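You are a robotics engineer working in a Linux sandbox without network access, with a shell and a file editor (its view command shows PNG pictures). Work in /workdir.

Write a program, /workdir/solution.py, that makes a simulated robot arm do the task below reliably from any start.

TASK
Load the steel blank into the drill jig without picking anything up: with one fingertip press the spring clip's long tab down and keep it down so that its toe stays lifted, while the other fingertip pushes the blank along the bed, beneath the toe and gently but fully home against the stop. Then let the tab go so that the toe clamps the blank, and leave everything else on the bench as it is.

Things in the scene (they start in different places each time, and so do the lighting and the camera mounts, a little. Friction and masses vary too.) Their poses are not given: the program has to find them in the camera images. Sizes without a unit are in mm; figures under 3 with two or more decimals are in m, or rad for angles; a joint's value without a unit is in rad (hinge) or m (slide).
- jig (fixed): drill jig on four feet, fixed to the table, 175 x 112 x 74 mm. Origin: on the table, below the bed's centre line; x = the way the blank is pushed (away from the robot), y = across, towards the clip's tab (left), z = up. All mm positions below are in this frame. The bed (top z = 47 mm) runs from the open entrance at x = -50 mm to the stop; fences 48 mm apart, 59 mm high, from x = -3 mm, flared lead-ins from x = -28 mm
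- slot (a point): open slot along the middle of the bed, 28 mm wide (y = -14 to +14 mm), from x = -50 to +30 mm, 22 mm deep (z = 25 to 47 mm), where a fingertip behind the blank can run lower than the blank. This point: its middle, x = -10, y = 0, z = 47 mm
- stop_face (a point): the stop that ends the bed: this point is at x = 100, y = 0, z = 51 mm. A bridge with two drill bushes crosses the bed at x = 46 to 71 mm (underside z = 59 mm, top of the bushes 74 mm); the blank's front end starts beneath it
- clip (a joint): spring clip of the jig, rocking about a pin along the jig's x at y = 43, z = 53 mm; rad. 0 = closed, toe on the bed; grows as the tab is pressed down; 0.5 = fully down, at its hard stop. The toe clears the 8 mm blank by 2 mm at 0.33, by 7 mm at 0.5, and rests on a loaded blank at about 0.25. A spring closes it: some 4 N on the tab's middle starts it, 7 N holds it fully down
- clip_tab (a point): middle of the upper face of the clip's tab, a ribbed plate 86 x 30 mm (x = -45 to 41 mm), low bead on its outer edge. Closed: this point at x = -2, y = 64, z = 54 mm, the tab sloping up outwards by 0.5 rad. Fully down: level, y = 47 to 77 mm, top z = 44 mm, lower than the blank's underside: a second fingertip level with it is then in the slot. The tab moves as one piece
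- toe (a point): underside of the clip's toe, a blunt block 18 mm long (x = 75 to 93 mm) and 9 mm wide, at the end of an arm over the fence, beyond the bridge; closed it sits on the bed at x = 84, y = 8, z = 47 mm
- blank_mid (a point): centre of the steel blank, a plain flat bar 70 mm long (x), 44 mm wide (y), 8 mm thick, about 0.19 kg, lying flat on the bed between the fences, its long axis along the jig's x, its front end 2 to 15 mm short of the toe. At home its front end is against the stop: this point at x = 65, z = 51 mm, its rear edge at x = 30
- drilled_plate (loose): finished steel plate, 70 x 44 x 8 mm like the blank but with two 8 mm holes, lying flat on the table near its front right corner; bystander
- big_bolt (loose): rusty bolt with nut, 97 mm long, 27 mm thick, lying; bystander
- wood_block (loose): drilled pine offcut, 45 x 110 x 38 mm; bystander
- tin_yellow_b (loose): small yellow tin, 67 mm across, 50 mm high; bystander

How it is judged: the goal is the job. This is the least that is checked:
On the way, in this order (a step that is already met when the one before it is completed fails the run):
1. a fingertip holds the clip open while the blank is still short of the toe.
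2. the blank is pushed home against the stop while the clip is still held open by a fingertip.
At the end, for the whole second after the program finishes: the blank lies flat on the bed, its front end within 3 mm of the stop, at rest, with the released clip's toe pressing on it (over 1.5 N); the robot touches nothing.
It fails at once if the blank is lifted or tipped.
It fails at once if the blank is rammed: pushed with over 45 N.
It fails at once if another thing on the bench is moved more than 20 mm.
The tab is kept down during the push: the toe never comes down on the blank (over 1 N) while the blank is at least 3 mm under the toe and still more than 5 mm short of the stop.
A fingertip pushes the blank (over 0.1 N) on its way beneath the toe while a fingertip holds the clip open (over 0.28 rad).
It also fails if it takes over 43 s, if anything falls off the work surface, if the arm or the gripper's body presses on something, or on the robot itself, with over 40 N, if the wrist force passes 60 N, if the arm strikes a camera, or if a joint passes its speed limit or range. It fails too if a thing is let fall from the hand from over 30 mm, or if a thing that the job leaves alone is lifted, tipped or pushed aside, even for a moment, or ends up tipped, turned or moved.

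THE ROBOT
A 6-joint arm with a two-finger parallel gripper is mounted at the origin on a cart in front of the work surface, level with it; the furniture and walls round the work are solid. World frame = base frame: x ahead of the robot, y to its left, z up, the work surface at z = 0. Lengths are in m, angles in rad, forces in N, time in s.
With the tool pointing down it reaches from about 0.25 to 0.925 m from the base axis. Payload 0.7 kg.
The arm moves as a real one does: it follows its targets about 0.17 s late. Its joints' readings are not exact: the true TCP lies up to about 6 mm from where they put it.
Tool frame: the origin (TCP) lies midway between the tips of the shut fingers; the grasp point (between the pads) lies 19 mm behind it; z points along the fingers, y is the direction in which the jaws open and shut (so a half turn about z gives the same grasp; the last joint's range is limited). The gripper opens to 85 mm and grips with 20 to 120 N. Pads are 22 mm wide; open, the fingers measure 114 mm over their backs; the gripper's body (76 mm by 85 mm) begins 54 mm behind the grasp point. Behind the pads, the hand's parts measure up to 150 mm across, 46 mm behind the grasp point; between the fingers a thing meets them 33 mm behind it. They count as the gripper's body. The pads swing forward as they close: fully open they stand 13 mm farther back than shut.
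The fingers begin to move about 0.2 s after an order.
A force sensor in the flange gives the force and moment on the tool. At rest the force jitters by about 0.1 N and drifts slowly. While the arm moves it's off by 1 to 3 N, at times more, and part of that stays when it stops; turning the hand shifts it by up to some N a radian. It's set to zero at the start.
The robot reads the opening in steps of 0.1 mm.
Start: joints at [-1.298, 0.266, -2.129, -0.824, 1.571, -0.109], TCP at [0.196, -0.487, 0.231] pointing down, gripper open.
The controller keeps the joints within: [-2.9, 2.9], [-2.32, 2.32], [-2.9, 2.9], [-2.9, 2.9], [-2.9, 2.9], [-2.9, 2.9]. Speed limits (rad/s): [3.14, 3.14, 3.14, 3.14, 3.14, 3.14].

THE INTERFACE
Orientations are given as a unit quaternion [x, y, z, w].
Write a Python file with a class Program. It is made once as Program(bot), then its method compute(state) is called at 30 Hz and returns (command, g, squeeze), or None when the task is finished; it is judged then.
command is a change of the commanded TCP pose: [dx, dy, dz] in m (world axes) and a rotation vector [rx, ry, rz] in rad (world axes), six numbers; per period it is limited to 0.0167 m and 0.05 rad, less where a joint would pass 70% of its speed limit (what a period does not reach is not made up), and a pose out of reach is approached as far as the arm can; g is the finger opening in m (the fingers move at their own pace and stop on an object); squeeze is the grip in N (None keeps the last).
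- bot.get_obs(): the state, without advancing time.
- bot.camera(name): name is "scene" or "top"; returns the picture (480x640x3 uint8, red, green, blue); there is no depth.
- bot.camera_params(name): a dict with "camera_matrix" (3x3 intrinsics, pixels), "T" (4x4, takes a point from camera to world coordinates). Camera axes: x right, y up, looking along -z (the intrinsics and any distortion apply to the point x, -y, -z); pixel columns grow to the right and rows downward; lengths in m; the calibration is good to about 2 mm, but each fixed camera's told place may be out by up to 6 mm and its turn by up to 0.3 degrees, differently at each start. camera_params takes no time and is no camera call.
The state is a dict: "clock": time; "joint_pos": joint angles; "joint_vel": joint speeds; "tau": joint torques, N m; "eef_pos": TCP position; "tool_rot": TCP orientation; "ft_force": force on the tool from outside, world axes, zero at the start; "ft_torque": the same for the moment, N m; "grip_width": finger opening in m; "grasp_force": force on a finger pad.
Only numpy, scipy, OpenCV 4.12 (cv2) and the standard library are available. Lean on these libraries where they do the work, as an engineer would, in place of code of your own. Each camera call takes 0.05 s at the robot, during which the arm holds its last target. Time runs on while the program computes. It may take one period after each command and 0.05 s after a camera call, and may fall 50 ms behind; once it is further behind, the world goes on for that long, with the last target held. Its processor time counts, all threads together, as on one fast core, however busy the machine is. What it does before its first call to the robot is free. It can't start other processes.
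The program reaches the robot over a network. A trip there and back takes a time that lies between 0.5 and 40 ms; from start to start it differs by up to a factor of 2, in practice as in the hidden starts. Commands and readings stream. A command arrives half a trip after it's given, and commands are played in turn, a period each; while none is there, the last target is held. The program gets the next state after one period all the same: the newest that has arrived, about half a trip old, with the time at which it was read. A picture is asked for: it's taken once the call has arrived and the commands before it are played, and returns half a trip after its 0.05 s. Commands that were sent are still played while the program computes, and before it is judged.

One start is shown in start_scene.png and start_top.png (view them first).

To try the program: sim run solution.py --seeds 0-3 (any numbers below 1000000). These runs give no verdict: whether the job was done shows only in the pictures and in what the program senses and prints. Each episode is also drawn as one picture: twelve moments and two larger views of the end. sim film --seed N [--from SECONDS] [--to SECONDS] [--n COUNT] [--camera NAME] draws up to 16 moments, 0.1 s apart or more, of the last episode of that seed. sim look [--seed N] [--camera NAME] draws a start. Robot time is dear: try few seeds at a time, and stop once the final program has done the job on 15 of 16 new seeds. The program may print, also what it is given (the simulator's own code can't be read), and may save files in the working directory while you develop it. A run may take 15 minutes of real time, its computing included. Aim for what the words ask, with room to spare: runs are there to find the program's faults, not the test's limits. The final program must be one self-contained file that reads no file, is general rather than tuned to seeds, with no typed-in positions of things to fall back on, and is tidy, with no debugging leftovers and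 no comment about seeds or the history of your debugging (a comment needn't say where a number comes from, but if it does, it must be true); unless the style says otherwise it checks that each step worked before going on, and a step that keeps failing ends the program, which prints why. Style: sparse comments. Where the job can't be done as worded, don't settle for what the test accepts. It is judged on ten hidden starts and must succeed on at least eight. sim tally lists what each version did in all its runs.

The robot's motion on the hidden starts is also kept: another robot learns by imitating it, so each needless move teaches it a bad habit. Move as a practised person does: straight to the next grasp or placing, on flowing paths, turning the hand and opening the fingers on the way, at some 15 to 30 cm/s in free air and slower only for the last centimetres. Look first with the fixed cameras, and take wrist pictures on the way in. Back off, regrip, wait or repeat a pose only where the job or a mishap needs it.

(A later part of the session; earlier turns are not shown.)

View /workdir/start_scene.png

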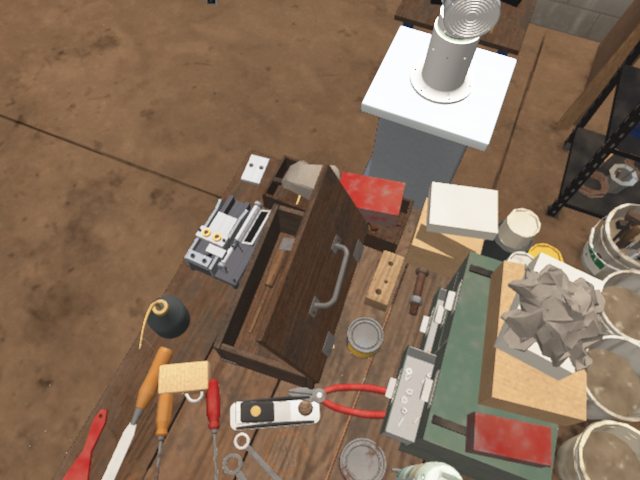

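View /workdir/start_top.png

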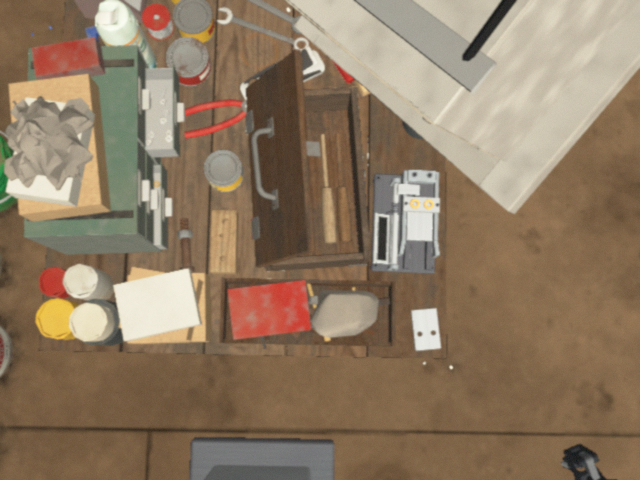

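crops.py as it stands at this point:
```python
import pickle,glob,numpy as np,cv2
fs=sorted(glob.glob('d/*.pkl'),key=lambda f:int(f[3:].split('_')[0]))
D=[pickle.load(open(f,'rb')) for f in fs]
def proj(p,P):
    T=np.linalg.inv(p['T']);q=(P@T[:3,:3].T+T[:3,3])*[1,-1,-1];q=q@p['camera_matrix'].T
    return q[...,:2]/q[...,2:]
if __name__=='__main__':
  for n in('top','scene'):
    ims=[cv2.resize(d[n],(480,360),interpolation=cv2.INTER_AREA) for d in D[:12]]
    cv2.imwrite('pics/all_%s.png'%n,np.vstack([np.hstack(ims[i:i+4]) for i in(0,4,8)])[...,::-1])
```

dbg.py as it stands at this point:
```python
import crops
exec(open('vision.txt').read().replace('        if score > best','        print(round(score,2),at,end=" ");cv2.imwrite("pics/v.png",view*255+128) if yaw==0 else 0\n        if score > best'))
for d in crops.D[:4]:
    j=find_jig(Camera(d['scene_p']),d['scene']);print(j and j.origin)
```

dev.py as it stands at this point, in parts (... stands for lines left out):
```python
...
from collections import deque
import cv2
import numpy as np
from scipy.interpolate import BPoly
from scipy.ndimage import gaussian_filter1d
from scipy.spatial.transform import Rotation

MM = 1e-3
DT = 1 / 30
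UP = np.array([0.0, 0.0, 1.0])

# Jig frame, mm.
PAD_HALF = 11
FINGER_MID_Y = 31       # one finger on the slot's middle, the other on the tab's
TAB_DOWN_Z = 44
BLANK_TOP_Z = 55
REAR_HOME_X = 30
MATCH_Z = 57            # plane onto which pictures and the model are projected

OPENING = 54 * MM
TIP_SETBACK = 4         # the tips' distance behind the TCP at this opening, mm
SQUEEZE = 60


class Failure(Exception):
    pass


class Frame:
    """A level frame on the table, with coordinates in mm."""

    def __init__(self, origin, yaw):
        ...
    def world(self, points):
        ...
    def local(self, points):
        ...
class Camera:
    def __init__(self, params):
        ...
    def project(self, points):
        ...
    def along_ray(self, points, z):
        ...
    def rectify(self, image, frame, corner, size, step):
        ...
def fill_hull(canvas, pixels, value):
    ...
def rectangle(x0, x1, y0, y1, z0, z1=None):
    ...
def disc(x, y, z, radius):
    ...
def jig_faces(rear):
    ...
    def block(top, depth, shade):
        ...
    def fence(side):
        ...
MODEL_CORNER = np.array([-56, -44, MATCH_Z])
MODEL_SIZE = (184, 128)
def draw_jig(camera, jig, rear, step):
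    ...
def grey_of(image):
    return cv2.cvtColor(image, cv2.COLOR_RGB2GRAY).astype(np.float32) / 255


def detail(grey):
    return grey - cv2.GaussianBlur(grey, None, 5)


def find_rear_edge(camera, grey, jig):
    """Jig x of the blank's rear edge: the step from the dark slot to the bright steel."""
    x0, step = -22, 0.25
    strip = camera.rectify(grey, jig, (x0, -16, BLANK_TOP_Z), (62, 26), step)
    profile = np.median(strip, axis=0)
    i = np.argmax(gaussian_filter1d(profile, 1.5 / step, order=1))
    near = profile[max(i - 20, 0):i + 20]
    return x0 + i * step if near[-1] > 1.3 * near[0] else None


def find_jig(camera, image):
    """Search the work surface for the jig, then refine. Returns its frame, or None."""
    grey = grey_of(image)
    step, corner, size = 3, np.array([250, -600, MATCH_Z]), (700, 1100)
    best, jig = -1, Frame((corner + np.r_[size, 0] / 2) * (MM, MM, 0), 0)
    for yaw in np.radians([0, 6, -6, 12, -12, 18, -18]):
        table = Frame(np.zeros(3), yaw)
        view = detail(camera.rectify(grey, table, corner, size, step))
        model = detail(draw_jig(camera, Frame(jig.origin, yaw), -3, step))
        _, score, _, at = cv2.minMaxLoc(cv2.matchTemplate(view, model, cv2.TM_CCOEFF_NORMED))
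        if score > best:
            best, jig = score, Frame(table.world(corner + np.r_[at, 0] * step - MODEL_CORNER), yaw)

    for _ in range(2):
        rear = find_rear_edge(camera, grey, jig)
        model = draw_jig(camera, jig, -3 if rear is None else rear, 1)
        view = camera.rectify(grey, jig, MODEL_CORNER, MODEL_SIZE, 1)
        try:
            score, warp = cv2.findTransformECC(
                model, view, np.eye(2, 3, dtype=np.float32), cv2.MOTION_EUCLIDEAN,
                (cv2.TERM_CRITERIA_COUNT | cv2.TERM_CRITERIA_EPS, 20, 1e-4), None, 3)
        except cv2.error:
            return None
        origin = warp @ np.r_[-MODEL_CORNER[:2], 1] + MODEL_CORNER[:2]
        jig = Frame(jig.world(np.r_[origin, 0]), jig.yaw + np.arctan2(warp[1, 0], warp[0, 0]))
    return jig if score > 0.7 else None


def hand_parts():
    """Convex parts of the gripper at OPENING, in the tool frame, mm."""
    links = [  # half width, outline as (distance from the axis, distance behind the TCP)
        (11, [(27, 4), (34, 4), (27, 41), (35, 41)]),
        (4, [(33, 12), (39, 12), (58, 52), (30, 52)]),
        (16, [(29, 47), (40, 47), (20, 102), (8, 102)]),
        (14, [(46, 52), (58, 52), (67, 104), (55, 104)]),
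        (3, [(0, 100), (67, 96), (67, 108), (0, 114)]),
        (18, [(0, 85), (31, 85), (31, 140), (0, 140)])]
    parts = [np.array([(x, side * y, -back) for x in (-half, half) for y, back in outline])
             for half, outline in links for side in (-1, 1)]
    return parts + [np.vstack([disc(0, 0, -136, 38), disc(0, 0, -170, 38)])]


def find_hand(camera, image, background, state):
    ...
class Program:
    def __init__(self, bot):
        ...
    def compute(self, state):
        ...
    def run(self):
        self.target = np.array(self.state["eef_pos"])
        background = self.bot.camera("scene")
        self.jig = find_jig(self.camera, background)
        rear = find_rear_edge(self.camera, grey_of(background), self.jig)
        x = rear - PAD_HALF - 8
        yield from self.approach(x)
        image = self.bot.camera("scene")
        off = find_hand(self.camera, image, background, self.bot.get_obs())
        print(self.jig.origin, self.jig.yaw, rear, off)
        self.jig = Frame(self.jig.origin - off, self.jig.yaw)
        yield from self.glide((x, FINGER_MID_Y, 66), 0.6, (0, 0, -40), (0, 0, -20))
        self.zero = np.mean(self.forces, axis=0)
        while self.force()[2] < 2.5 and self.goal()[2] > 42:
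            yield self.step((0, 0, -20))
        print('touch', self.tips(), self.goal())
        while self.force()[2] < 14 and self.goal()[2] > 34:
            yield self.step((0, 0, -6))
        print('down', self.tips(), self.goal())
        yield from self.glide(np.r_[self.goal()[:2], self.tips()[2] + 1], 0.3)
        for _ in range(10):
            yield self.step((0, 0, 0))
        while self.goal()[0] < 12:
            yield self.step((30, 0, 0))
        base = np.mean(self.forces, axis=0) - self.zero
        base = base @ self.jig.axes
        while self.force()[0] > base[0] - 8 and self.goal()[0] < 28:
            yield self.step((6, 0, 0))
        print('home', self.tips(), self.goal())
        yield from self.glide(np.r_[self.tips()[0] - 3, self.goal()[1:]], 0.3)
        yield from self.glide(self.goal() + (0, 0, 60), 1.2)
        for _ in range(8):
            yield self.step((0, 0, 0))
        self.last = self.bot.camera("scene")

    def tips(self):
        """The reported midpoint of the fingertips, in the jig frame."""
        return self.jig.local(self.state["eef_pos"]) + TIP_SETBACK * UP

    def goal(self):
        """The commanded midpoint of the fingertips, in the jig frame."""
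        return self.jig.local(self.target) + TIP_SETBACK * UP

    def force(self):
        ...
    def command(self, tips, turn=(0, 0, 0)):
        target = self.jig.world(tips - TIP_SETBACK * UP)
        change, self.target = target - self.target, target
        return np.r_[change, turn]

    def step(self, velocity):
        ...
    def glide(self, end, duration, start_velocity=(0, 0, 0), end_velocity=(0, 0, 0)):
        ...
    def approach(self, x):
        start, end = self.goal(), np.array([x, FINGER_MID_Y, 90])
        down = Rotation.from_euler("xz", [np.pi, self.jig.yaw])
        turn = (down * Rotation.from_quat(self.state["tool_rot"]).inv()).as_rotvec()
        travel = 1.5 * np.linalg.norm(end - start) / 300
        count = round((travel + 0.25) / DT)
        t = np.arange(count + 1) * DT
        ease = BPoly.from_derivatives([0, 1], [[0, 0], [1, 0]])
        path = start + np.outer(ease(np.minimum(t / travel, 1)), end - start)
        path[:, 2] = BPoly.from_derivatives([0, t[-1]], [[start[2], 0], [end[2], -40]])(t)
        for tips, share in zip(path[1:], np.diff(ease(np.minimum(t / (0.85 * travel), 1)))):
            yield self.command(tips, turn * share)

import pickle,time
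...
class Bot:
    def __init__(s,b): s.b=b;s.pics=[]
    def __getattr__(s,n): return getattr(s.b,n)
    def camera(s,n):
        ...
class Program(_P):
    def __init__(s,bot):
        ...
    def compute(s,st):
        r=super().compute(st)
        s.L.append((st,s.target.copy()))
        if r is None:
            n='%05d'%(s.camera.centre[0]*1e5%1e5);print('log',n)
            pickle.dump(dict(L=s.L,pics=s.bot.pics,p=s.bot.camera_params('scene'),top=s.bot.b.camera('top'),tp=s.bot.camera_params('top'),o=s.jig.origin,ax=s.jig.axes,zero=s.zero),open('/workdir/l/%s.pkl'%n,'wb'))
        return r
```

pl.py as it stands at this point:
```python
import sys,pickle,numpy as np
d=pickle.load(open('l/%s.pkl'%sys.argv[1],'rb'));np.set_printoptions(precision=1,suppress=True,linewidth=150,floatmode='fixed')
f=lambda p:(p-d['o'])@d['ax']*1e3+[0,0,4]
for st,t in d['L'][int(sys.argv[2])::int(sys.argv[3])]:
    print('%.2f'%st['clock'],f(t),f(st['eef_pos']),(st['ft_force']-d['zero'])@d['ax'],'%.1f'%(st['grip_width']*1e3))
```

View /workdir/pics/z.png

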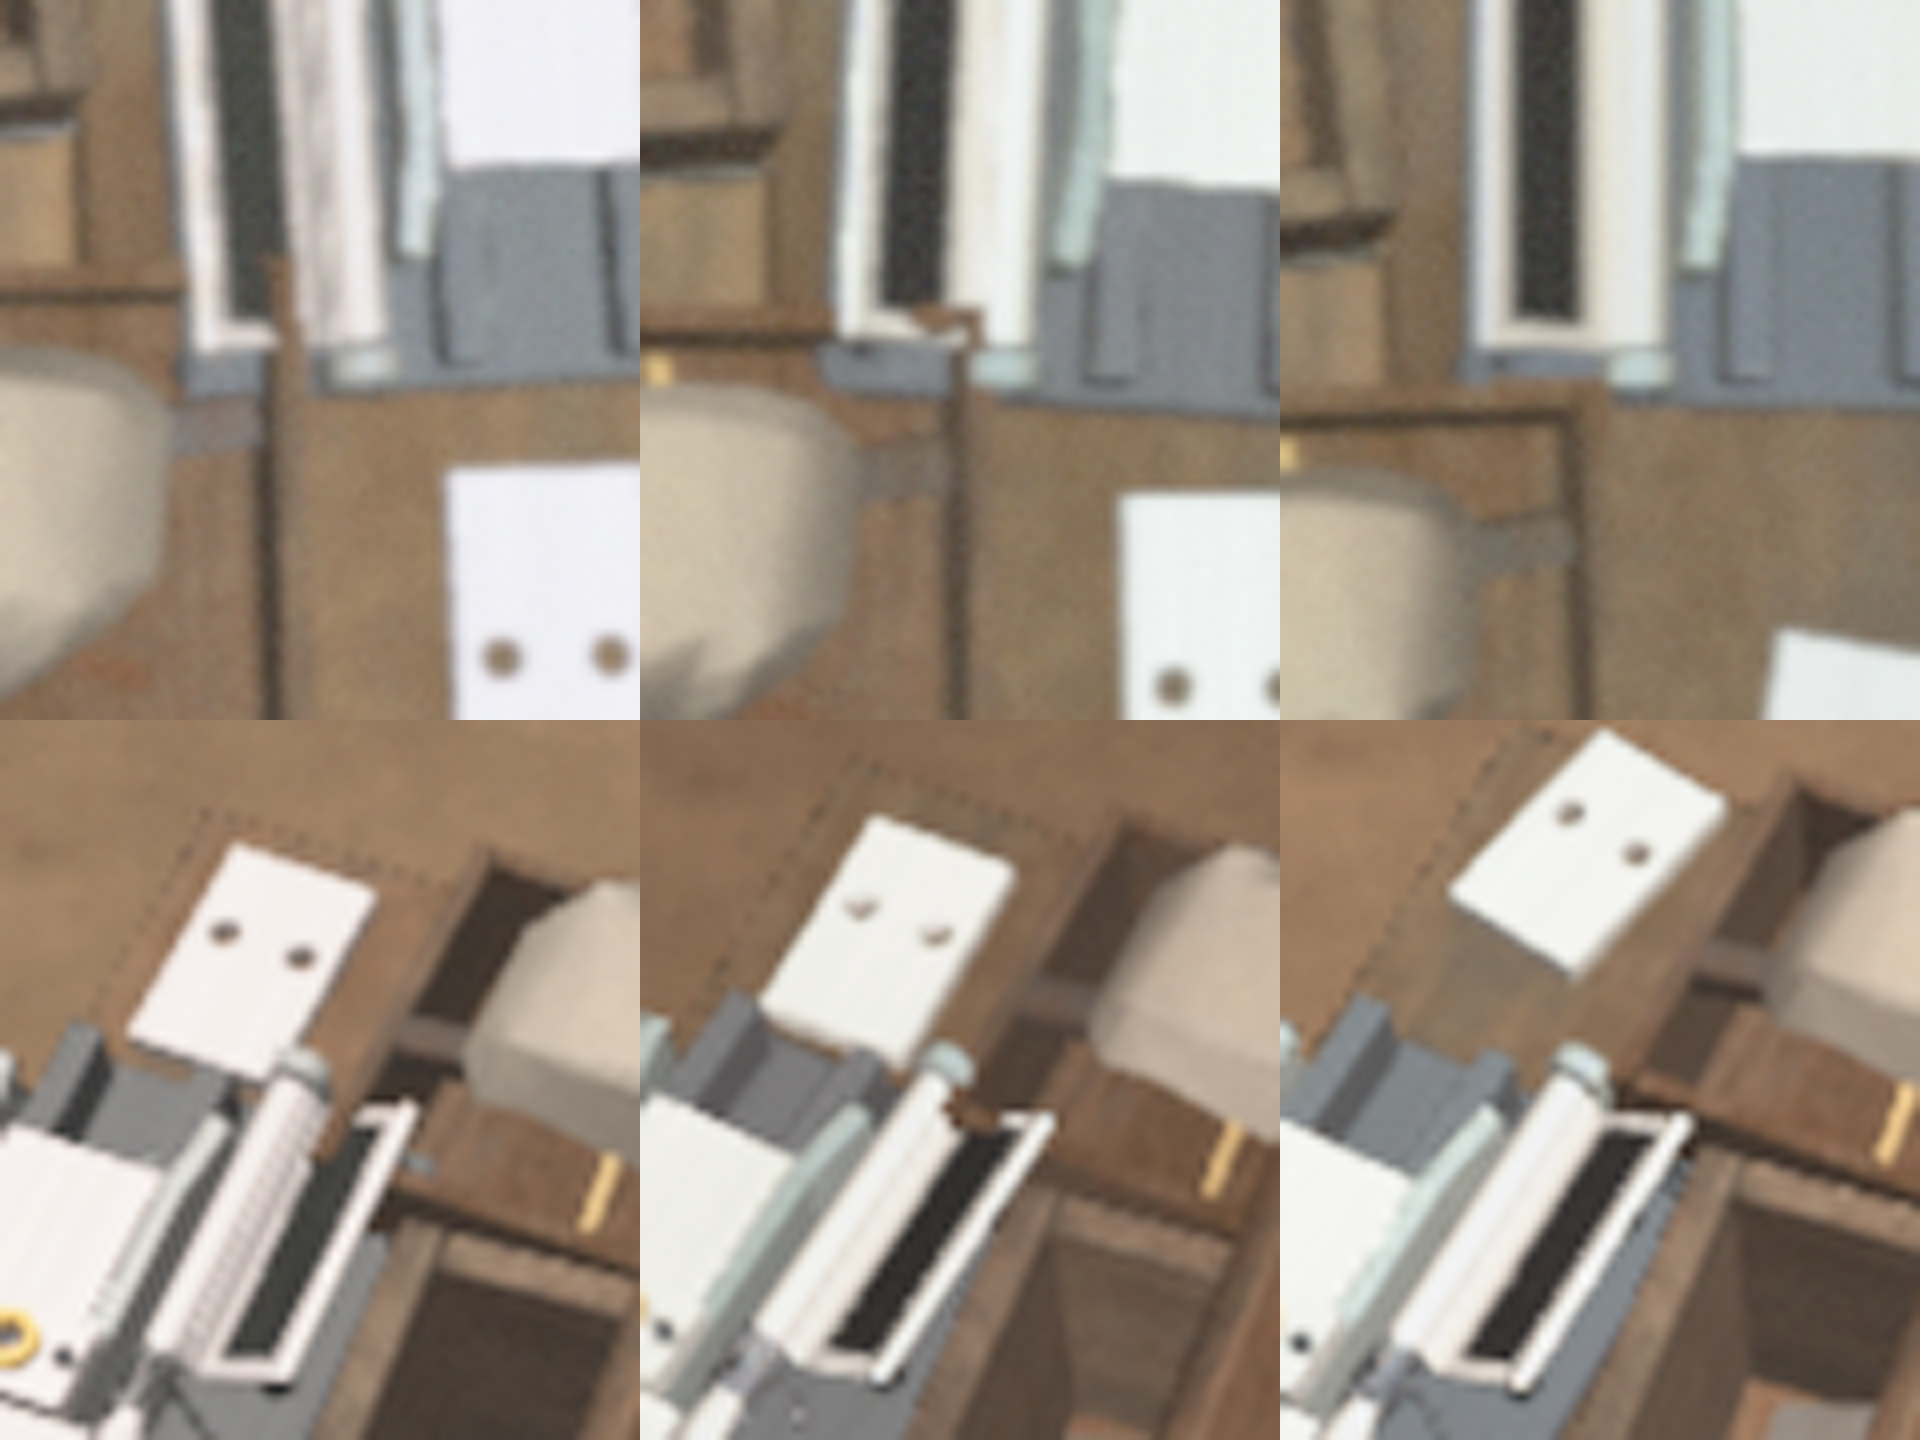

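```bash
cd /workdir; python3 - <<'E'
s=open('vision.txt').read()
a=s.index('# Jig frame, mm.');b=s.index('class Failure')
s=s[:a]+'''# Jig frame, mm.
BLANK_TOP_Z = 55
REAR_HOME_X = 30
MATCH_Z = 57            # plane onto which pictures and the model are projected
PRESS_Y = 59.5          # line along which the fingertip's inner edge presses the tab

OPENING = 52 * MM
SQUEEZE = 60
PAD_HALF = 11
# Leaning away from the tab keeps the finger's linkage clear of what stands beside the jig.
HAND_IN_JIG = Rotation.from_euler("x", np.pi + np.radians(12))
TCP_TO_TIP = HAND_IN_JIG.apply([0, -26, -3.5])


'''+s[b:]
s=s.replace('''[(27, 4), (34, 4), (27, 41), (35, 41)]''','[(26, 3.5), (33, 3.5), (26, 41), (34, 41)]').replace('[(33, 12), (39, 12), (58, 52), (30, 52)]','[(32, 12), (38, 12), (57, 52), (29, 52)]').replace('[(29, 47), (40, 47),','[(28, 47), (39, 47),').replace('[(46, 52), (58, 52),','[(45, 52), (57, 52),')
open('vision.txt','w').write(s)
s=open('motion.txt').read()
s=s.replace('+ TIP_SETBACK * UP','+ TCP_TO_TIP').replace('- TIP_SETBACK * UP','- TCP_TO_TIP').replace('FINGER_MID_Y','PRESS_Y')
s=s.replace('Rotation.from_euler("xz", [np.pi, self.jig.yaw])','Rotation.from_matrix(self.jig.axes) * HAND_IN_JIG').replace('PRESS_Y, 90','PRESS_Y, 98')
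a=s.index('        yield from self.glide((x, PRESS_Y, 66)');b=s.index('        while self.goal()[0] < 12')
s=s[:a]+'''        yield from self.glide((x, PRESS_Y, 70), 0.65, (0, 0, -40), (0, 0, -25))
        self.zero = np.mean(self.forces, axis=0)
        while self.force()[2] < 2.5 and self.goal()[2] > 42:
            yield self.step((0, 0, -25))
        print('touch', self.tips(), self.goal())
        z = self.tips()[2]
        while self.force()[2] < 20 and self.goal()[2] > z - 13:
            yield self.step((0, 0, -6))
        print('down', self.tips(), self.goal())
        yield from self.glide(np.r_[self.goal()[:2], self.tips()[2]], 0.3)
        self.bot.camera("scene")
'''+s[b:]
s=s.replace("        print('home'","        self.bot.camera('scene')\n        print('home'")
open('motion.txt','w').write(s)
s=open('pl.py').read().replace('+[0,0,4]','+[0,26.16,8.83]').replace("print('%.2f'","m=(st['ft_torque']-d['L'][95][0]['ft_torque'])@d['ax']*100;print('%.2f'").replace("'%.1f'%(st['grip_width']*1e3)","m.round().astype(int),'%.1f'%(st['grip_width']*1e3)").replace("[0,26.16,8.83]","[0,24.70,8.83]")
open('pl.py','w').write(s)
exec(open('vision.txt').read());print(TCP_TO_TIP)
E
cat vision.txt motion.txt wrap.txt > dev.py; sim run dev.py --seeds 1; python3 pl.py $(ls -t l|head -1|cut -c1-5) 84 2
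```

```text
[ 0.         24.7041467   8.82922056]
seed 1: ran (12.59 s)
  peaks (forces smoothed over 0.04 s; joint_speed as a share of its limit): {'wrist_N': 33.59, 'joint_speed': 0.16}
  printed:
    [ 0.59401    -0.28489143  0.        ] 0.10842422810303218 -4.75 [7.19891498e-03 2.27375585e-03 2.77555756e-17]
    touch [-23.65381126  59.20212557  52.8592568 ] [-23.75        59.5         48.33333333]
    down [-23.3559364   57.51932325  42.49322459] [-23.75        59.5         39.73333333]
    home [16.65792677 54.7440934  41.82575954] [25.25       59.5        42.49322459]
    log 99936
seed 1 drawn, picture: /workdir/pics/film_16_1.png
1 run
2.91 [-19.0  60.5  86.0] [-14.8  59.0  96.8] [-0.5 -0.6  0.8] [ 1 -1 -1] 52.0
2.98 [-20.0  60.2  82.8] [-15.7  59.7  93.6] [-1.1 -0.2  0.4] [ 1 -1  0] 52.0
3.04 [-21.1  60.0  79.7] [-16.7  60.5  90.0] [-0.3 -0.8  0.3] [ 2 -1  1] 52.0
3.11 [-22.2  59.8  76.8] [-17.6  61.2  86.6] [-0.1 -0.7  0.3] [1 1 1] 52.0
3.17 [-23.0  59.6  74.2] [-18.4  61.8  83.3] [-0.0 -0.6  0.5] [ 0 -1  0] 52.0
3.24 [-23.5  59.5  71.9] [-19.2  62.2  80.2] [-0.1  0.3  0.1] [ 2 -1  1] 52.0
3.31 [-23.7  59.5  70.0] [-20.4  61.9  77.3] [-0.3  0.3  0.2] [ 3 -1  1] 52.0
3.38 [-23.7  59.5  68.3] [-21.4  61.3  74.7] [-0.5 -0.2  0.3] [ 1 -1  3] 52.0
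3.44 [-23.7  59.5  66.7] [-22.3  60.7  72.5] [-0.2 -0.4  1.2] [ 1 -1  0] 52.0
3.51 [-23.7  59.5  65.0] [-22.8  60.2  70.6] [-0.6  0.0  0.5] [ 0 -1  2] 52.0
3.58 [-23.7  59.5  63.3] [-23.1  59.8  68.8] [ 0.0 -0.3  0.2] [ 2 -2  1] 52.0
3.64 [-23.7  59.5  61.7] [-23.3  59.5  67.1] [ 0.4 -0.3 -0.2] [ 1 -1 -1] 52.0
3.71 [-23.7  59.5  60.0] [-23.4  59.4  65.4] [-0.1 -0.1  0.1] [3 0 1] 52.0
3.77 [-23.7  59.5  58.3] [-23.5  59.3  63.8] [-0.0  0.1  0.4] [ 0 -1  1] 52.0
3.84 [-23.7  59.5  56.7] [-23.6  59.2  62.1] [-0.4  0.0  0.4] [2 0 1] 52.0
3.91 [-23.7  59.5  55.0] [-23.6  59.2  60.4] [-0.9 -0.1  0.8] [ 1 -2 -1] 52.0
3.98 [-23.7  59.5  53.3] [-23.7  59.2  58.7] [-0.7 -0.0  0.2] [ 0 -1  2] 52.0
4.04 [-23.7  59.5  51.7] [-23.7  59.2  57.0] [-0.5  0.3  0.6] [ 2 -1 -1] 52.0
4.11 [-23.7  59.5  50.0] [-23.7  59.2  55.4] [ 0.3 -0.0  0.4] [1 0 1] 52.0
4.17 [-23.7  59.5  48.3] [-23.7  59.2  53.7] [-0.2 -0.3  0.7] [ 0 -1  1] 52.0
4.24 [-23.7  59.5  47.9] [-23.5  59.1  52.2] [-1.1 -0.0  3.6] [29 14  6] 52.0
4.31 [-23.7  59.5  47.5] [-23.4  59.0  50.9] [-1.1  0.3  3.9] [38 19  8] 52.0
4.38 [-23.7  59.5  47.1] [-23.4  59.0  49.8] [-1.3  0.7  4.5] [41 21  9] 52.0
4.44 [-23.7  59.5  46.7] [-23.4  59.0  49.1] [-1.1 -0.1  4.4] [33 12  4] 52.0
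4.51 [-23.7  59.5  46.3] [-23.4  59.0  48.5] [-1.1 -0.2  4.5] [31 12  5] 52.0
4.58 [-23.7  59.5  45.9] [-23.4  59.0  48.1] [-0.8 -0.6  4.8] [26 15  6] 52.0
4.64 [-23.7  59.5  45.5] [-23.4  59.0  47.6] [-1.3 -1.1  5.0] [20 18  8] 52.0
4.71 [-23.7  59.5  45.1] [-23.4  58.9  47.2] [-1.3 -1.7  5.0] [18 18  5] 52.0
4.78 [-23.7  59.5  44.7] [-23.4  58.9  46.8] [-1.4 -1.4  5.6] [12 16  7] 52.0
4.84 [-23.7  59.5  44.3] [-23.4  58.8  46.4] [-1.4 -2.0  5.7] [ 6 22 10] 52.0
4.91 [-23.7  59.5  43.9] [-23.4  58.7  46.0] [-1.9 -2.0  6.3] [ 7 28 12] 52.0
4.97 [-23.7  59.5  43.5] [-23.4  58.6  45.7] [-1.2 -1.3  6.7] [28 14  4] 52.0
5.04 [-23.7  59.5  43.1] [-23.4  58.5  45.3] [-1.7 -1.2  7.3] [23 24 11] 52.0
5.11 [-23.7  59.5  42.7] [-23.4  58.5  45.0] [-1.7 -1.6  7.6] [23 27 10] 52.0
5.17 [-23.7  59.5  42.3] [-23.4  58.4  44.7] [-2.2 -1.7  7.9] [21 31 13] 52.0
5.24 [-23.7  59.5  41.9] [-23.4  58.3  44.4] [-2.5 -1.5  8.1] [20 38 16] 52.0
5.31 [-23.7  59.5  41.5] [-23.4  58.1  44.1] [-2.7 -1.9  8.7] [19 39 15] 52.0
5.38 [-23.7  59.5  41.1] [-23.4  58.0  43.7] [-2.9 -2.4  8.6] [16 44 17] 52.0
5.44 [-23.7  59.5  40.7] [-23.4  57.9  43.4] [-2.8 -2.6  9.6] [12 50 18] 52.0
5.51 [-23.7  59.5  40.3] [-23.4  57.8  43.1] [-3.0 -2.8  9.8] [13 51 19] 52.0
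5.58 [-23.7  59.5  39.9] [-23.4  57.7  42.8] [-3.2 -3.1 10.2] [12 54 21] 52.0
5.64 [-23.7  59.5  39.8] [-23.4  57.5  42.5] [-3.4 -3.3 10.3] [ 6 58 22] 52.0
5.71 [-23.7  59.5  40.4] [-23.3  57.4  42.2] [-3.9 -3.6 10.7] [ 6 61 23] 52.0
5.78 [-23.7  59.5  41.3] [-23.3  57.3  42.1] [-4.8 -2.6 12.8] [29 72 28] 52.0
5.84 [-23.7  59.5  42.1] [-23.3  57.3  42.1] [-4.2 -3.1 12.9] [29 73 27] 52.0
5.91 [-23.7  59.5  42.5] [-23.3  57.3  42.1] [-4.5 -2.8 12.7] [30 72 28] 52.0
6.03 [-21.7  59.5  42.5] [-23.3  57.3  42.1] [-4.6 -2.9 12.5] [29 72 28] 52.0
6.09 [-19.7  59.5  42.5] [-23.3  57.3  42.1] [-4.4 -2.8 12.8] [29 70 27] 52.0
6.16 [-17.7  59.5  42.5] [-23.4  57.4  42.1] [-2.2 -4.5 13.8] [10 36 14] 52.0
6.22 [-15.7  59.5  42.5] [-23.3  57.3  42.0] [-4.9 -2.4 13.7] [38 79 29] 52.0
6.29 [-13.7  59.5  42.5] [-23.3  57.2  42.0] [-9.0 -0.3 13.5] [ 80 153  55] 52.0
6.36 [-11.7  59.5  42.5] [-23.1  57.1  41.8] [-15.7   2.9  19.2] [175 276 101] 52.0
6.42 [-9.7 59.5 42.5] [-21.6  56.6  42.0] [-7.2  2.6 13.5] [119 137  52] 52.0
6.49 [-7.7 59.5 42.5] [-19.5  56.2  42.0] [-8.3  1.0 12.9] [104 144  55] 52.0
6.56 [-5.7 59.5 42.5] [-17.8  56.0  41.9] [-10.5   1.2  14.5] [109 183  59] 52.0
6.62 [-3.7 59.5 42.5] [-15.9  55.8  41.9] [-10.5   0.1  13.6] [ 97 179  55] 52.0
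6.69 [-1.7 59.5 42.5] [-13.9  55.6  41.9] [-11.6   0.1  15.0] [106 195  69] 52.0
6.76 [ 0.3 59.5 42.5] [-12.0  55.5  41.9] [-10.0   0.5  14.5] [ 96 176  54] 52.0
6.83 [ 2.3 59.5 42.5] [-10.0  55.4  41.9] [-12.1  -0.5  13.9] [ 97 198  71] 52.0
6.89 [ 4.3 59.5 42.5] [-8.0 55.3 41.9] [-10.6  -0.2  13.8] [ 98 183  61] 52.0
6.96 [ 6.3 59.5 42.5] [-6.0 55.2 41.9] [-10.7   0.2  13.6] [ 85 170  52] 52.0
7.03 [ 8.3 59.5 42.5] [-4.0 55.1 41.9] [-11.9  -1.2  13.8] [ 86 192  65] 52.0
7.09 [10.3 59.5 42.5] [-2.0 55.1 41.9] [-11.5  -0.2  14.0] [ 94 202  70] 52.0
7.16 [12.3 59.5 42.5] [-0.0 55.0 41.9] [-11.2   0.4  13.4] [ 93 191  66] 52.0
7.22 [12.7 59.5 42.5] [ 2.0 55.0 41.9] [-10.8  -0.7  13.1] [ 91 184  59] 52.0
7.29 [13.1 59.5 42.5] [ 3.9 55.0 41.9] [-10.4  -1.7  12.6] [ 76 167  50] 52.0
7.36 [13.5 59.5 42.5] [ 5.1 54.9 41.9] [-12.7  -0.8  15.3] [ 92 216  72] 52.0
7.42 [13.9 59.5 42.5] [ 5.8 54.9 41.9] [-14.1  -0.4  14.7] [ 93 232  76] 52.0
7.49 [14.3 59.5 42.5] [ 6.4 54.9 41.9] [-9.9 -0.8 14.4] [ 87 168  56] 52.0
7.56 [14.7 59.5 42.5] [ 6.6 54.9 41.8] [-16.7  -0.7  17.5] [103 275  85] 52.0
7.62 [15.1 59.5 42.5] [ 7.2 54.9 41.9] [-13.6  -0.1  14.7] [ 98 235  79] 52.0
7.69 [15.5 59.5 42.5] [ 7.6 54.9 41.9] [-14.6  -0.6  15.7] [ 94 245  78] 52.0
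7.76 [15.9 59.5 42.5] [ 8.0 54.9 41.9] [-12.8  -0.3  14.0] [103 217  75] 52.0
7.83 [16.3 59.5 42.5] [ 8.5 54.9 41.9] [-9.5  0.1 14.8] [ 86 157  52] 52.0
7.89 [16.7 59.5 42.5] [ 8.7 54.9 41.8] [-16.2  -0.4  17.8] [104 278  86] 52.0
7.96 [17.1 59.5 42.5] [ 9.3 54.9 41.9] [-11.2  -0.4  12.7] [ 79 194  64] 52.0
8.03 [17.5 59.5 42.5] [ 9.7 54.8 41.9] [-12.8   0.1  14.3] [ 98 222  73] 52.0
8.09 [17.9 59.5 42.5] [10.1 54.9 41.9] [-14.3  -0.6  16.1] [ 90 243  77] 52.0
8.16 [18.3 59.5 42.5] [10.4 54.8 41.9] [-12.0   0.6  13.4] [100 213  69] 52.0
8.22 [18.7 59.5 42.5] [10.9 54.9 41.9] [-9.8 -0.5 14.4] [ 83 159  51] 52.0
8.29 [19.1 59.5 42.5] [11.4 54.8 41.9] [-11.0  -0.1  13.7] [ 83 182  60] 52.0
8.36 [19.5 59.5 42.5] [11.5 54.8 41.8] [-14.5  -1.3  15.7] [ 85 227  62] 52.0
8.43 [19.9 59.5 42.5] [12.1 54.8 41.9] [-13.3  -0.7  14.7] [ 92 230  76] 52.0
8.49 [20.3 59.5 42.5] [12.5 54.8 41.9] [-14.0  -0.4  15.7] [ 90 243  77] 52.0
8.56 [20.7 59.5 42.5] [12.8 54.8 41.9] [-13.0  -0.1  14.0] [ 98 221  75] 52.0
8.62 [21.1 59.5 42.5] [13.4 54.8 41.9] [-9.2 -0.8 12.7] [ 76 167  55] 52.0
8.69 [21.5 59.5 42.5] [13.6 54.8 41.8] [-16.3  -0.3  17.7] [102 275  86] 52.0
8.76 [21.9 59.5 42.5] [14.1 54.8 41.9] [-11.3  -0.2  12.8] [ 78 195  65] 52.0
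8.82 [22.3 59.5 42.5] [14.5 54.8 41.8] [-15.3  -0.7  17.2] [ 91 259  82] 52.0
8.89 [22.7 59.5 42.5] [14.8 54.8 41.9] [-13.5  -0.6  14.8] [ 93 232  76] 52.0
8.96 [23.1 59.5 42.5] [15.2 54.8 41.8] [-14.9  -1.2  15.2] [ 78 229  67] 52.0
9.03 [23.5 59.5 42.5] [15.7 54.8 41.9] [-9.3 -0.9 13.5] [ 83 159  52] 52.0
9.09 [23.9 59.5 42.5] [16.0 54.8 41.8] [-15.0  -1.2  15.6] [ 84 233  67] 52.0
9.16 [24.3 59.5 42.5] [16.5 54.8 41.9] [-10.1  -0.7  13.9] [ 82 179  59] 52.0
9.22 [24.7 59.5 42.5] [16.6 54.8 41.8] [-17.1   0.3  18.7] [109 296  76] 52.0
9.29 [25.1 59.5 42.5] [16.6 54.7 41.8] [-18.6   1.5  18.9] [121 313  82] 52.0
9.36 [24.9 59.5 42.5] [16.7 54.7 41.8] [-19.7   2.1  19.8] [144 336  51] 52.0
9.48 [22.2 59.5 42.5] [16.7 54.7 41.8] [-24.1   3.0  24.3] [159 410  64] 52.0
9.55 [18.5 59.5 42.5] [16.7 54.7 41.8] [-23.9   2.8  24.2] [155 409  65] 52.0
9.62 [15.1 59.5 42.5] [16.7 54.7 41.8] [-23.3   2.4  24.5] [149 398  62] 52.0
9.68 [13.7 59.5 42.5] [16.6 54.8 41.8] [-15.3  -3.2  21.9] [ 61 260  34] 52.0
9.75 [13.7 59.5 43.0] [16.6 54.9 41.8] [-4.0 -7.2 15.4] [-13  65  -9] 52.0
9.82 [13.7 59.5 44.6] [16.5 55.1 42.1] [ 2.6 -7.5 12.1] [-44 -53 -35] 52.0
9.88 [13.7 59.5 46.9] [16.4 55.4 42.7] [ 5.1 -7.3 11.0] [-43 -99 -49] 52.0
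9.95 [13.7 59.5 50.1] [16.3 55.8 43.6] [ 5.8 -4.4  9.2] [  -9 -117  -43] 52.0
10.02 [13.7 59.5 53.8] [15.8 56.3 44.7] [ 4.6 -2.4  7.1] [  8 -88 -32] 52.0
10.08 [13.7 59.5 58.0] [15.0 56.9 46.1] [ 4.4 -2.9  5.4] [ -5 -66 -24] 52.0
10.15 [13.7 59.5 62.7] [12.6 58.7 46.9] [-0.2 -0.6  0.3] [-1  2  1] 52.0
10.22 [13.7 59.5 67.5] [11.5 59.5 49.9] [ 0.2 -0.9 -0.1] [2 1 0] 52.0
10.28 [13.7 59.5 72.5] [11.5 59.5 54.9] [ 0.6 -1.2  0.1] [-1 -1  0] 52.0
10.35 [13.7 59.5 77.5] [11.5 59.5 60.4] [ 0.0 -0.9  0.4] [ 1 -2  0] 52.0
10.42 [13.7 59.5 82.3] [11.2 59.7 65.8] [-0.3 -0.3 -0.3] [ 1 -1 -1] 52.0
10.48 [13.7 59.5 86.9] [10.9 60.0 71.0] [ 0.4 -0.5  0.1] [2 1 2] 52.0
10.55 [13.7 59.5 91.2] [11.2 59.7 76.4] [-0.3 -1.0 -0.6] [2 2 2] 52.0
10.62 [13.7 59.5 94.9] [11.9 59.2 81.9] [ 0.6 -0.5 -0.5] [1 0 0] 52.0
10.68 [13.7 59.5 98.0] [12.4 58.9 86.9] [-0.8 -1.0  0.4] [1 0 1] 52.0
10.75 [ 13.7  59.5 100.4] [12.6 58.6 91.3] [-0.1 -0.0 -0.3] [ 1  0 -2] 52.0
10.82 [ 13.7  59.5 102.0] [12.8 58.5 95.1] [-0.6  0.4  0.0] [ 0 -1 -1] 52.0
10.88 [ 13.7  59.5 102.5] [13.0 58.4 98.1] [-0.1 -0.5  0.1] [2 0 1] 52.0
10.95 [ 13.7  59.5 102.5] [ 13.1  58.3 100.4] [0.0 0.1 0.6] [1 1 2] 52.0
11.02 [ 13.7  59.5 102.5] [ 13.1  58.3 101.8] [-0.3 -0.3  0.2] [2 0 0] 52.0
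11.08 [ 13.7  59.5 102.5] [ 13.1  58.3 102.4] [-0.5 -0.1  0.6] [1 0 0] 52.0
11.15 [ 13.7  59.5 102.5] [ 13.1  58.3 102.6] [-0.1 -0.2 -0.4] [4 0 0] 52.0
```

```bash
cd /workdir; python3 - <<'E'
s=open('vision.txt').read()
a=s.index('def find_rear_edge');b=s.index('def find_jig')
s=s[:a]+'''def find_rear_edge(camera, grey, jig, span=REAR_START_SPAN):
    """Jig x of the blank's rear edge, the step from the dark slot to bright steel, or None."""
    step = 0.25
    strip = camera.rectify(grey, jig, (span[0], -16, BLANK_TOP_Z), (span[1] - span[0], 26), step)
    profile = np.median(strip, axis=0)
    i = np.argmax(gaussian_filter1d(profile, 1.5 / step, order=1))
    near = profile[max(i - 20, 0):i + 20]
    return span[0] + i * step if near[-1] > 1.3 * near[0] else None


'''+s[b:]
s=s.replace('REAR_HOME_X = 30\n','REAR_HOME_X = 30\nREAR_START_SPAN = (-22, 16)\nREAR_HOME_SPAN = (16, 40)\n')
s=s.replace("presses the tab\n","presses the tab\nTOUCH_Z = 53.5          # height of that edge when the fingertip meets the closed tab\nPRESS_DEPTH = 10        # from there to just above the tab's hard stop\n")
open('vision.txt','w').write(s)
E
cat > motion.txt <<'E'

class Program:
    """Positions are those of the pressing fingertip's inner edge, in the jig frame, in mm."""

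    def __init__(self, bot):
        self.bot = bot
        self.camera = Camera(bot.camera_params("scene"))
        self.forces = deque(maxlen=4)
        self.zero = np.zeros(3)
        self.steps = self.run()

    def compute(self, state):
        self.state = state
        self.forces.append(state["ft_force"])
        command = next(self.steps, None)
        return None if command is None else (command, OPENING, SQUEEZE)

    def run(self):
        self.target = np.array(self.state["eef_pos"])
        engaged = False
        try:
            self.survey()
            yield from self.approach()
            yield from self.align()
            engaged = True
            yield from self.press_tab()
            yield from self.push_home()
            yield from self.withdraw()
            engaged = False
            self.inspect()
        except Failure as failure:
            print("Stopped:", failure)
            if engaged:
                yield from self.withdraw()

    def survey(self):
        for _ in range(3):
            self.background = self.bot.camera("scene")
            self.jig = self.seen_jig = find_jig(self.camera, self.background)
            if self.jig is not None:
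                rear = find_rear_edge(self.camera, grey_of(self.background), self.jig)
                if rear is not None:
                    self.start_x = rear - PAD_HALF - 7
                    return
        raise Failure("the jig with its blank was not found")

    def approach(self):
        """One sweep to above the tab, turning on the way and ending in a slow descent."""
        start, end = self.goal(), np.array([self.start_x, PRESS_Y, 98])
        hand = Rotation.from_matrix(self.jig.axes) * HAND_IN_JIG
        turn = (hand * Rotation.from_quat(self.state["tool_rot"]).inv()).as_rotvec()
        travel = np.linalg.norm(end - start) / 220
        t = np.arange(0, travel + 0.25, DT)
        ease = BPoly.from_derivatives([0, 1], [[0, 0], [1, 0]])
        path = start + np.outer(ease(np.minimum(t / travel, 1)), end - start)
        path[:, 2] = BPoly.from_derivatives([0, t[-1]], [[start[2], 0], [end[2], -40]])(t)
        for tip, share in zip(path[1:], np.diff(ease(np.minimum(t / (0.85 * travel), 1)))):
            yield self.command(tip, turn * share)

    def align(self):
        """Look where the hand really is, and take out the error on the way down."""
        for _ in range(3):
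            image = self.bot.camera("scene")
            offset = find_hand(self.camera, image, self.background, self.bot.get_obs())
            if offset is not None:
                break
        else:
            raise Failure("the hand was not seen above the jig")
        self.jig = Frame(self.jig.origin - offset, self.jig.yaw)
        yield from self.glide((self.start_x, PRESS_Y, 68), 0.7, (0, 0, -45), (0, 0, -28))

    def press_tab(self):
        self.zero = np.mean(self.forces, axis=0)
        while self.force(2)[2] < 2:
            if self.tip()[2] < TOUCH_Z - 9:
                raise Failure("the tab was not felt")
            yield self.step((0, 0, -28))
        touch = self.tip()[2]
        if touch > TOUCH_Z + 9:
            raise Failure("the hand met something above the tab")
        self.press_z = touch - PRESS_DEPTH
        yield from self.glide((self.start_x, PRESS_Y + 1, self.press_z - 2), 0.35, (0, 0, -28))
        for _ in range(45):
            if self.tip()[2] < self.press_z + 2 and self.force()[2] > 3:
                return
            yield self.slide(0)
        raise Failure("the tab would not go down")

    def push_home(self):
        home = REAR_HOME_X - PAD_HALF
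        for _ in range(3):
            yield from self.push_until_blocked(home)
            if self.tip()[0] > home - 7:
                return
            yield from self.back_off()
            self.press_z -= 1
        raise Failure("the blank stuck short of the stop")

    def push_until_blocked(self, home):
        """Blocked: the tip stands still while the force rises above the tab's sliding drag."""
        start = self.tip()[0]
        track, drag, speed = deque(maxlen=6), [], 0
        while True:
            x, load = self.tip()[0], -self.force()[0]
            track.append(x)
            if x - track[0] > 0.5:
                drag.append(load)
            elif x > start + 3 and drag and load > np.median(drag[-20:]) + 3:
                return
            if load > 28 or self.goal()[0] > x + 30:
                return
            if x > home + 9:
                raise Failure("the stop was not felt")
            speed = min(speed + 8, np.clip(2 * (home - 5 - x), 12, 40))
            yield self.slide(speed)

    def back_off(self):
        """Clear the blank's end, so that the rising finger cannot drag it up."""
        x = self.tip()[0]
        while self.tip()[0] > x - 0.7 and self.goal()[0] > x - 12:
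            yield self.slide(-50 if self.goal()[0] > x - 2 else -20)

    def withdraw(self):
        yield from self.back_off()
        end = np.array([self.tip()[0] - 8, PRESS_Y, 100])
        yield from self.glide(end, 0.8)
        for _ in range(6):
            yield self.step((0, 0, 0))

    def inspect(self):
        grey = grey_of(self.bot.camera("scene"))
        rear = find_rear_edge(self.camera, grey, self.seen_jig, REAR_HOME_SPAN)
        if rear is None or rear < REAR_HOME_X - 3:
            raise Failure("the blank is not seen at the stop")
        print(f"Blank loaded: rear edge seen at x = {rear:.1f} mm (home: {REAR_HOME_X} mm)")

    def tip(self):
        return self.jig.local(self.state["eef_pos"]) + TCP_TO_TIP

    def goal(self):
        return self.jig.local(self.target) + TCP_TO_TIP

    def force(self, samples=4):
        return (np.mean(list(self.forces)[-samples:], axis=0) - self.zero) @ self.jig.axes

    def command(self, tip, turn=(0, 0, 0)):
        target = self.jig.world(tip - TCP_TO_TIP)
        change, self.target = target - self.target, target
        return np.r_[change, turn]

    def step(self, velocity):
        return self.command(self.goal() + np.multiply(velocity, DT))

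    def slide(self, speed):
        """Move along the tab, steering against the arm's give and easing off the hard stop."""
        _, y, z = self.tip()
        sink = min(2 * (self.press_z - z), 2)
        relief = 0.5 * (self.force()[2] - 14)
        return self.step((speed, 2.5 * (PRESS_Y - y), max(sink, relief)))

    def glide(self, end, duration, start_velocity=(0, 0, 0), end_velocity=(0, 0, 0)):
        path = BPoly.from_derivatives(
            [0, duration], [[self.goal(), start_velocity], [end, end_velocity]])
        for tip in path(np.linspace(0, duration, round(duration / DT) + 1)[1:]):
            yield self.command(tip)
E
cat > wrap.txt <<'E'

import pickle,time
_P=Program
class Bot:
    def __init__(s,b): s.b=b;s.pics=[]
    def __getattr__(s,n): return getattr(s.b,n)
    def camera(s,n):
        im=s.b.camera(n);s.pics.append((im,s.b.get_obs()));return im
class Program(_P):
    def __init__(s,bot):
        super().__init__(Bot(bot));s.L=[];s.ph=None;s.ev=[]
    def compute(s,st):
        r=super().compute(st)
        g=s.steps;ph=[]
        while g is not None and len(ph)<3: ph.append(g.gi_code.co_name);g=g.gi_yieldfrom
        ph='/'.join(ph[1:])
        if ph!=s.ph and ph and 'appr' not in ph and 'align' not in ph: print('  %.2f %-30s'%(st['clock'],ph),s.tip().round(1),s.force().round(1))
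        s.ph=ph
        s.L.append((st,s.target.copy()))
        if r is None:
            n='%05d'%(s.camera.centre[0]*1e5%1e5);print('log',n,(s.seen_jig.origin*1e3).round(),np.degrees(s.jig.yaw).round(1),((s.seen_jig.origin-s.jig.origin)*1e3).round(1),s.start_x,'touch %.1f'%(getattr(s,'press_z',0)+PRESS_DEPTH))
            pickle.dump(dict(L=s.L,pics=s.bot.pics,p=s.bot.camera_params('scene'),top=s.bot.b.camera('top'),tp=s.bot.camera_params('top'),o=s.jig.origin,ax=s.jig.axes,zero=s.zero),open('/workdir/l/%s.pkl'%n,'wb'))
        return r
E
cat > which.py <<'E'
from crops import *
import subprocess
for s in(2,3,4,5,10,11):
    f=subprocess.run(['sim','look','--seed',str(s)],capture_output=True,text=True).stdout.split()[-1]
    im=cv2.imread(f)[...,::-1].astype(float);print(s,np.argmin([np.abs(d['scene']-im).mean() for d in D]))
E
python3 which.py
cat vision.txt motion.txt wrap.txt > dev.py; sim run dev.py --seeds 0; python3 pl.py $(ls -t l|head -1|cut -c1-5) 100 2
```

```text
2 4
3 3
4 2
5 5
10 10
11 11
seed 0: ran (8.95 s)
  peaks (forces smoothed over 0.04 s; joint_speed as a share of its limit): {'wrist_N': 42.48, 'joint_speed': 0.17}
  printed:
      3.17 press_tab                      [-18.9  59.9  73.2] [0. 0. 0.]
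      3.94 press_tab/glide                [-16.   58.8  52.2] [-0.6  0.1  1.5]
      4.28 press_tab                      [-15.5  58.2  44.3] [-5.5 -3.8  7.3]
      4.31 push_home/push_until_blocked   [-15.5  58.1  43.8] [-6.  -4.4  7.8]
      6.04 withdraw/back_off              [16.4 59.7 41.8] [-24.5   0.1  21.9]
      6.54 withdraw/glide                 [15.3 61.1 43.4] [ 3.1 -5.3  7.4]
      7.34 withdraw                       [ 7.2 62.1 91.7] [ 0.2 -0.2 -0.5]
    Blank loaded: rear edge seen at x = 30.5 mm (home: 30 mm)
    log 98319 [ 596. -301.    0.] -3.4 [-5.7  0.6 -0. ] -17.0 touch 52.2
seed 0 drawn, picture: /workdir/pics/film_17_0.png
1 run
3.44 [-17.0  59.5  59.6] [-17.2  59.3  65.4] [-0.4 -0.2  0.4] [-2  2  1] 52.0
3.51 [-17.0  59.5  57.7] [-17.0  59.3  63.6] [-0.1  0.1 -0.2] [1 3 0] 52.0
3.58 [-17.0  59.5  55.9] [-16.9  59.2  61.9] [-0.3 -0.3  0.0] [ 1  1 -1] 52.0
3.64 [-17.0  59.5  54.0] [-16.7  59.1  60.1] [-0.5 -0.5 -0.5] [-1  2  2] 52.0
3.71 [-17.0  59.5  52.1] [-16.6  59.0  58.3] [-0.3 -0.6 -0.1] [ 1  2 -1] 52.0
3.77 [-17.0  59.5  50.3] [-16.5  59.0  56.5] [-0.2 -0.5  0.3] [-1  1  0] 52.0
3.84 [-17.0  59.5  48.4] [-16.3  58.9  54.7] [-0.0 -0.4  0.2] [-1  0  0] 52.0
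3.91 [-17.0  59.5  46.5] [-16.1  58.9  53.0] [-0.9  0.3  2.9] [25 22  9] 52.0
3.98 [-17.0  59.6  44.6] [-15.9  58.8  51.5] [-1.5  0.3  3.5] [35 21  8] 52.0
4.04 [-17.0  59.8  42.9] [-15.9  58.7  49.7] [-1.9  0.8  4.3] [42 31 12] 52.0
4.11 [-17.0  60.1  41.5] [-15.8  58.7  47.8] [-2.5  0.2  4.6] [36 47 18] 52.0
4.17 [-17.0  60.4  40.6] [-15.8  58.5  46.1] [-5.1 -2.7  5.9] [-1 90 33] 52.0
4.24 [-17.0  60.5  40.3] [-15.7  58.3  44.7] [-5.5 -4.0  8.0] [-18 101  37] 52.0
4.31 [-16.7  60.7  40.0] [-15.5  58.1  43.8] [-7.0 -5.1  7.9] [-32 126  45] 52.0
4.38 [-15.4  61.0  39.9] [-15.3  58.0  43.3] [-7.3 -5.1  8.8] [-34 127  44] 52.0
4.44 [-13.0  61.2  39.8] [-15.3  57.8  42.8] [-7.4 -6.6  9.8] [-48 133  48] 52.0
4.51 [-10.3  61.5  39.8] [-15.4  57.7  42.3] [-6.4 -8.8 11.4] [-80 114  40] 52.0
4.58 [-7.7 61.8 39.8] [-14.7  57.9  41.9] [-10.3  -4.9  14.1] [ 13 186  68] 52.0
4.64 [-5.0 62.0 39.9] [-12.9  58.4  41.8] [-14.9  -4.1  18.0] [ 38 277  95] 52.0
4.71 [-2.3 62.1 40.0] [-10.8  58.8  41.8] [-13.0  -3.3  17.2] [ 51 219  61] 52.0
4.78 [ 0.3 62.2 40.1] [-8.4 59.2 41.8] [-14.2  -2.6  17.7] [ 66 242  76] 52.0
4.84 [ 3.0 62.2 40.2] [-5.8 59.5 41.8] [-13.5  -3.2  16.0] [ 51 223  63] 52.0
4.91 [ 5.4 62.2 40.3] [-3.2 59.8 41.8] [-13.2  -3.2  15.4] [ 56 228  65] 52.0
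4.97 [ 7.4 62.1 40.4] [-0.7 59.9 41.8] [-15.7  -3.6  16.0] [ 58 268  77] 52.0
5.04 [ 9.1 62.1 40.4] [ 1.7 59.8 41.8] [-15.1  -3.0  16.2] [ 61 263  72] 52.0
5.11 [10.6 62.0 40.5] [ 3.8 59.8 41.8] [-16.0  -3.4  15.6] [ 46 254  61] 52.0
5.17 [11.7 62.0 40.6] [ 5.8 59.8 41.8] [-14.7  -4.0  14.7] [ 45 240  59] 52.0
5.24 [12.6 61.9 40.6] [ 7.5 59.7 41.8] [-14.0  -3.0  15.4] [ 52 245  65] 52.0
5.31 [13.4 61.9 40.7] [ 8.7 59.7 41.8] [-14.4  -2.8  16.4] [ 64 266  75] 52.0
5.38 [14.2 61.8 40.8] [ 9.8 59.7 41.8] [-15.6  -1.6  16.0] [ 51 251  55] 52.0
5.44 [15.0 61.8 40.8] [10.7 59.7 41.8] [-17.3  -2.0  16.5] [ 56 294  77] 52.0
5.51 [15.8 61.8 40.9] [11.7 59.7 41.8] [-12.9  -2.7  14.4] [ 52 229  63] 52.0
5.58 [16.6 61.7 40.9] [12.5 59.7 41.8] [-17.1  -1.9  15.2] [ 54 292  77] 52.0
5.64 [17.4 61.7 41.0] [13.4 59.7 41.8] [-12.6  -2.6  13.3] [ 46 220  63] 52.0
5.71 [18.2 61.7 41.1] [14.1 59.7 41.8] [-16.0  -3.0  14.0] [ 41 271  70] 52.0
5.78 [19.0 61.6 41.1] [15.0 59.7 41.8] [-12.1  -2.7  13.3] [ 44 221  62] 52.0
5.84 [19.8 61.6 41.2] [15.8 59.7 41.8] [-13.1  -2.6  12.3] [ 31 217  45] 52.0
5.91 [20.6 61.6 41.2] [16.3 59.7 41.8] [-20.9  -1.7  20.0] [ 63 361  78] 52.0
5.97 [21.4 61.5 41.3] [16.4 59.7 41.8] [-22.0   0.2  19.6] [ 91 381  52] 52.0
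6.04 [20.2 61.5 41.6] [16.4 59.7 41.8] [-29.8   0.5  26.1] [105 518  73] 52.0
6.11 [16.8 61.5 41.9] [16.5 59.7 41.8] [-32.5   1.3  28.1] [115 559  80] 52.0
6.17 [13.5 61.4 42.4] [16.5 59.7 41.8] [-32.2   1.3  28.0] [114 553  81] 52.0
6.24 [12.2 61.4 42.8] [16.4 59.7 41.7] [-27.1  -0.8  26.7] [ 74 461  67] 52.0
6.31 [10.8 61.4 43.2] [16.3 59.8 41.8] [-14.4  -5.8  16.1] [-18 242  31] 52.0
6.38 [ 9.5 61.3 43.3] [16.2 60.0 42.0] [-1.7 -6.7  7.4] [-63  32  -4] 52.0
6.44 [ 8.2 61.2 43.3] [16.2 60.2 42.5] [ 2.1 -6.5  7.4] [-62 -43 -24] 52.0
6.51 [ 6.8 61.0 43.2] [15.8 60.7 43.3] [ 3.5 -5.2  7.6] [-34 -80 -29] 52.0
6.58 [ 6.9 61.0 44.3] [14.7 61.5 43.3] [ 4.1 -4.1  6.5] [-21 -83 -32] 52.0
6.64 [ 6.9 60.9 47.4] [13.9 61.9 43.4] [ 7.0 -6.8  3.9] [ -79 -124  -33] 52.0
6.71 [ 6.9 60.8 52.1] [13.4 62.0 43.8] [ 7.8 -9.1 -0.5] [-142 -141  -38] 52.0
6.78 [ 7.0 60.6 57.9] [12.6 62.1 44.8] [ 6.4 -9.5 -3.1] [-149 -117  -29] 52.0
6.84 [ 7.0 60.4 64.6] [11.4 62.1 46.9] [ 4.9 -9.9 -4.5] [-168  -82  -25] 52.0
6.91 [ 7.1 60.2 71.6] [ 9.8 62.1 49.9] [  1.4 -10.0  -8.0] [-206  -41   -6] 52.0
6.97 [ 7.1 60.1 78.6] [ 8.6 62.1 54.2] [  0.7 -10.4  -8.3] [-204  -12   -2] 52.0
7.04 [ 7.2 59.9 85.3] [ 8.5 63.0 60.4] [-0.8 -1.9 -0.5] [-11   5   0] 52.0
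7.11 [ 7.3 59.7 91.1] [ 8.0 63.3 67.7] [-0.4  0.5 -0.0] [ 0  1 -1] 52.0
7.17 [ 7.3 59.6 95.8] [ 7.5 63.6 75.3] [-0.6  0.4  0.1] [ 0 -2 -1] 52.0
7.24 [ 7.3 59.5 98.9] [ 6.9 63.6 82.3] [ 0.1  0.5 -1.2] [ 0 -1  1] 52.0
7.31 [  7.3  59.5 100.0] [ 7.0 62.7 88.9] [ 0.1 -0.1 -0.2] [-2  0 -1] 52.0
7.38 [  7.3  59.5 100.0] [ 7.4 61.5 94.2] [ 0.5 -0.1 -0.0] [0 1 0] 52.0
7.44 [  7.3  59.5 100.0] [ 7.5 60.7 97.5] [-0.5  0.2 -0.4] [-2  0 -1] 52.0
7.51 [  7.3  59.5 100.0] [ 7.5 60.1 99.1] [-0.2  0.1 -0.4] [-1 -1 -2] 52.0
```

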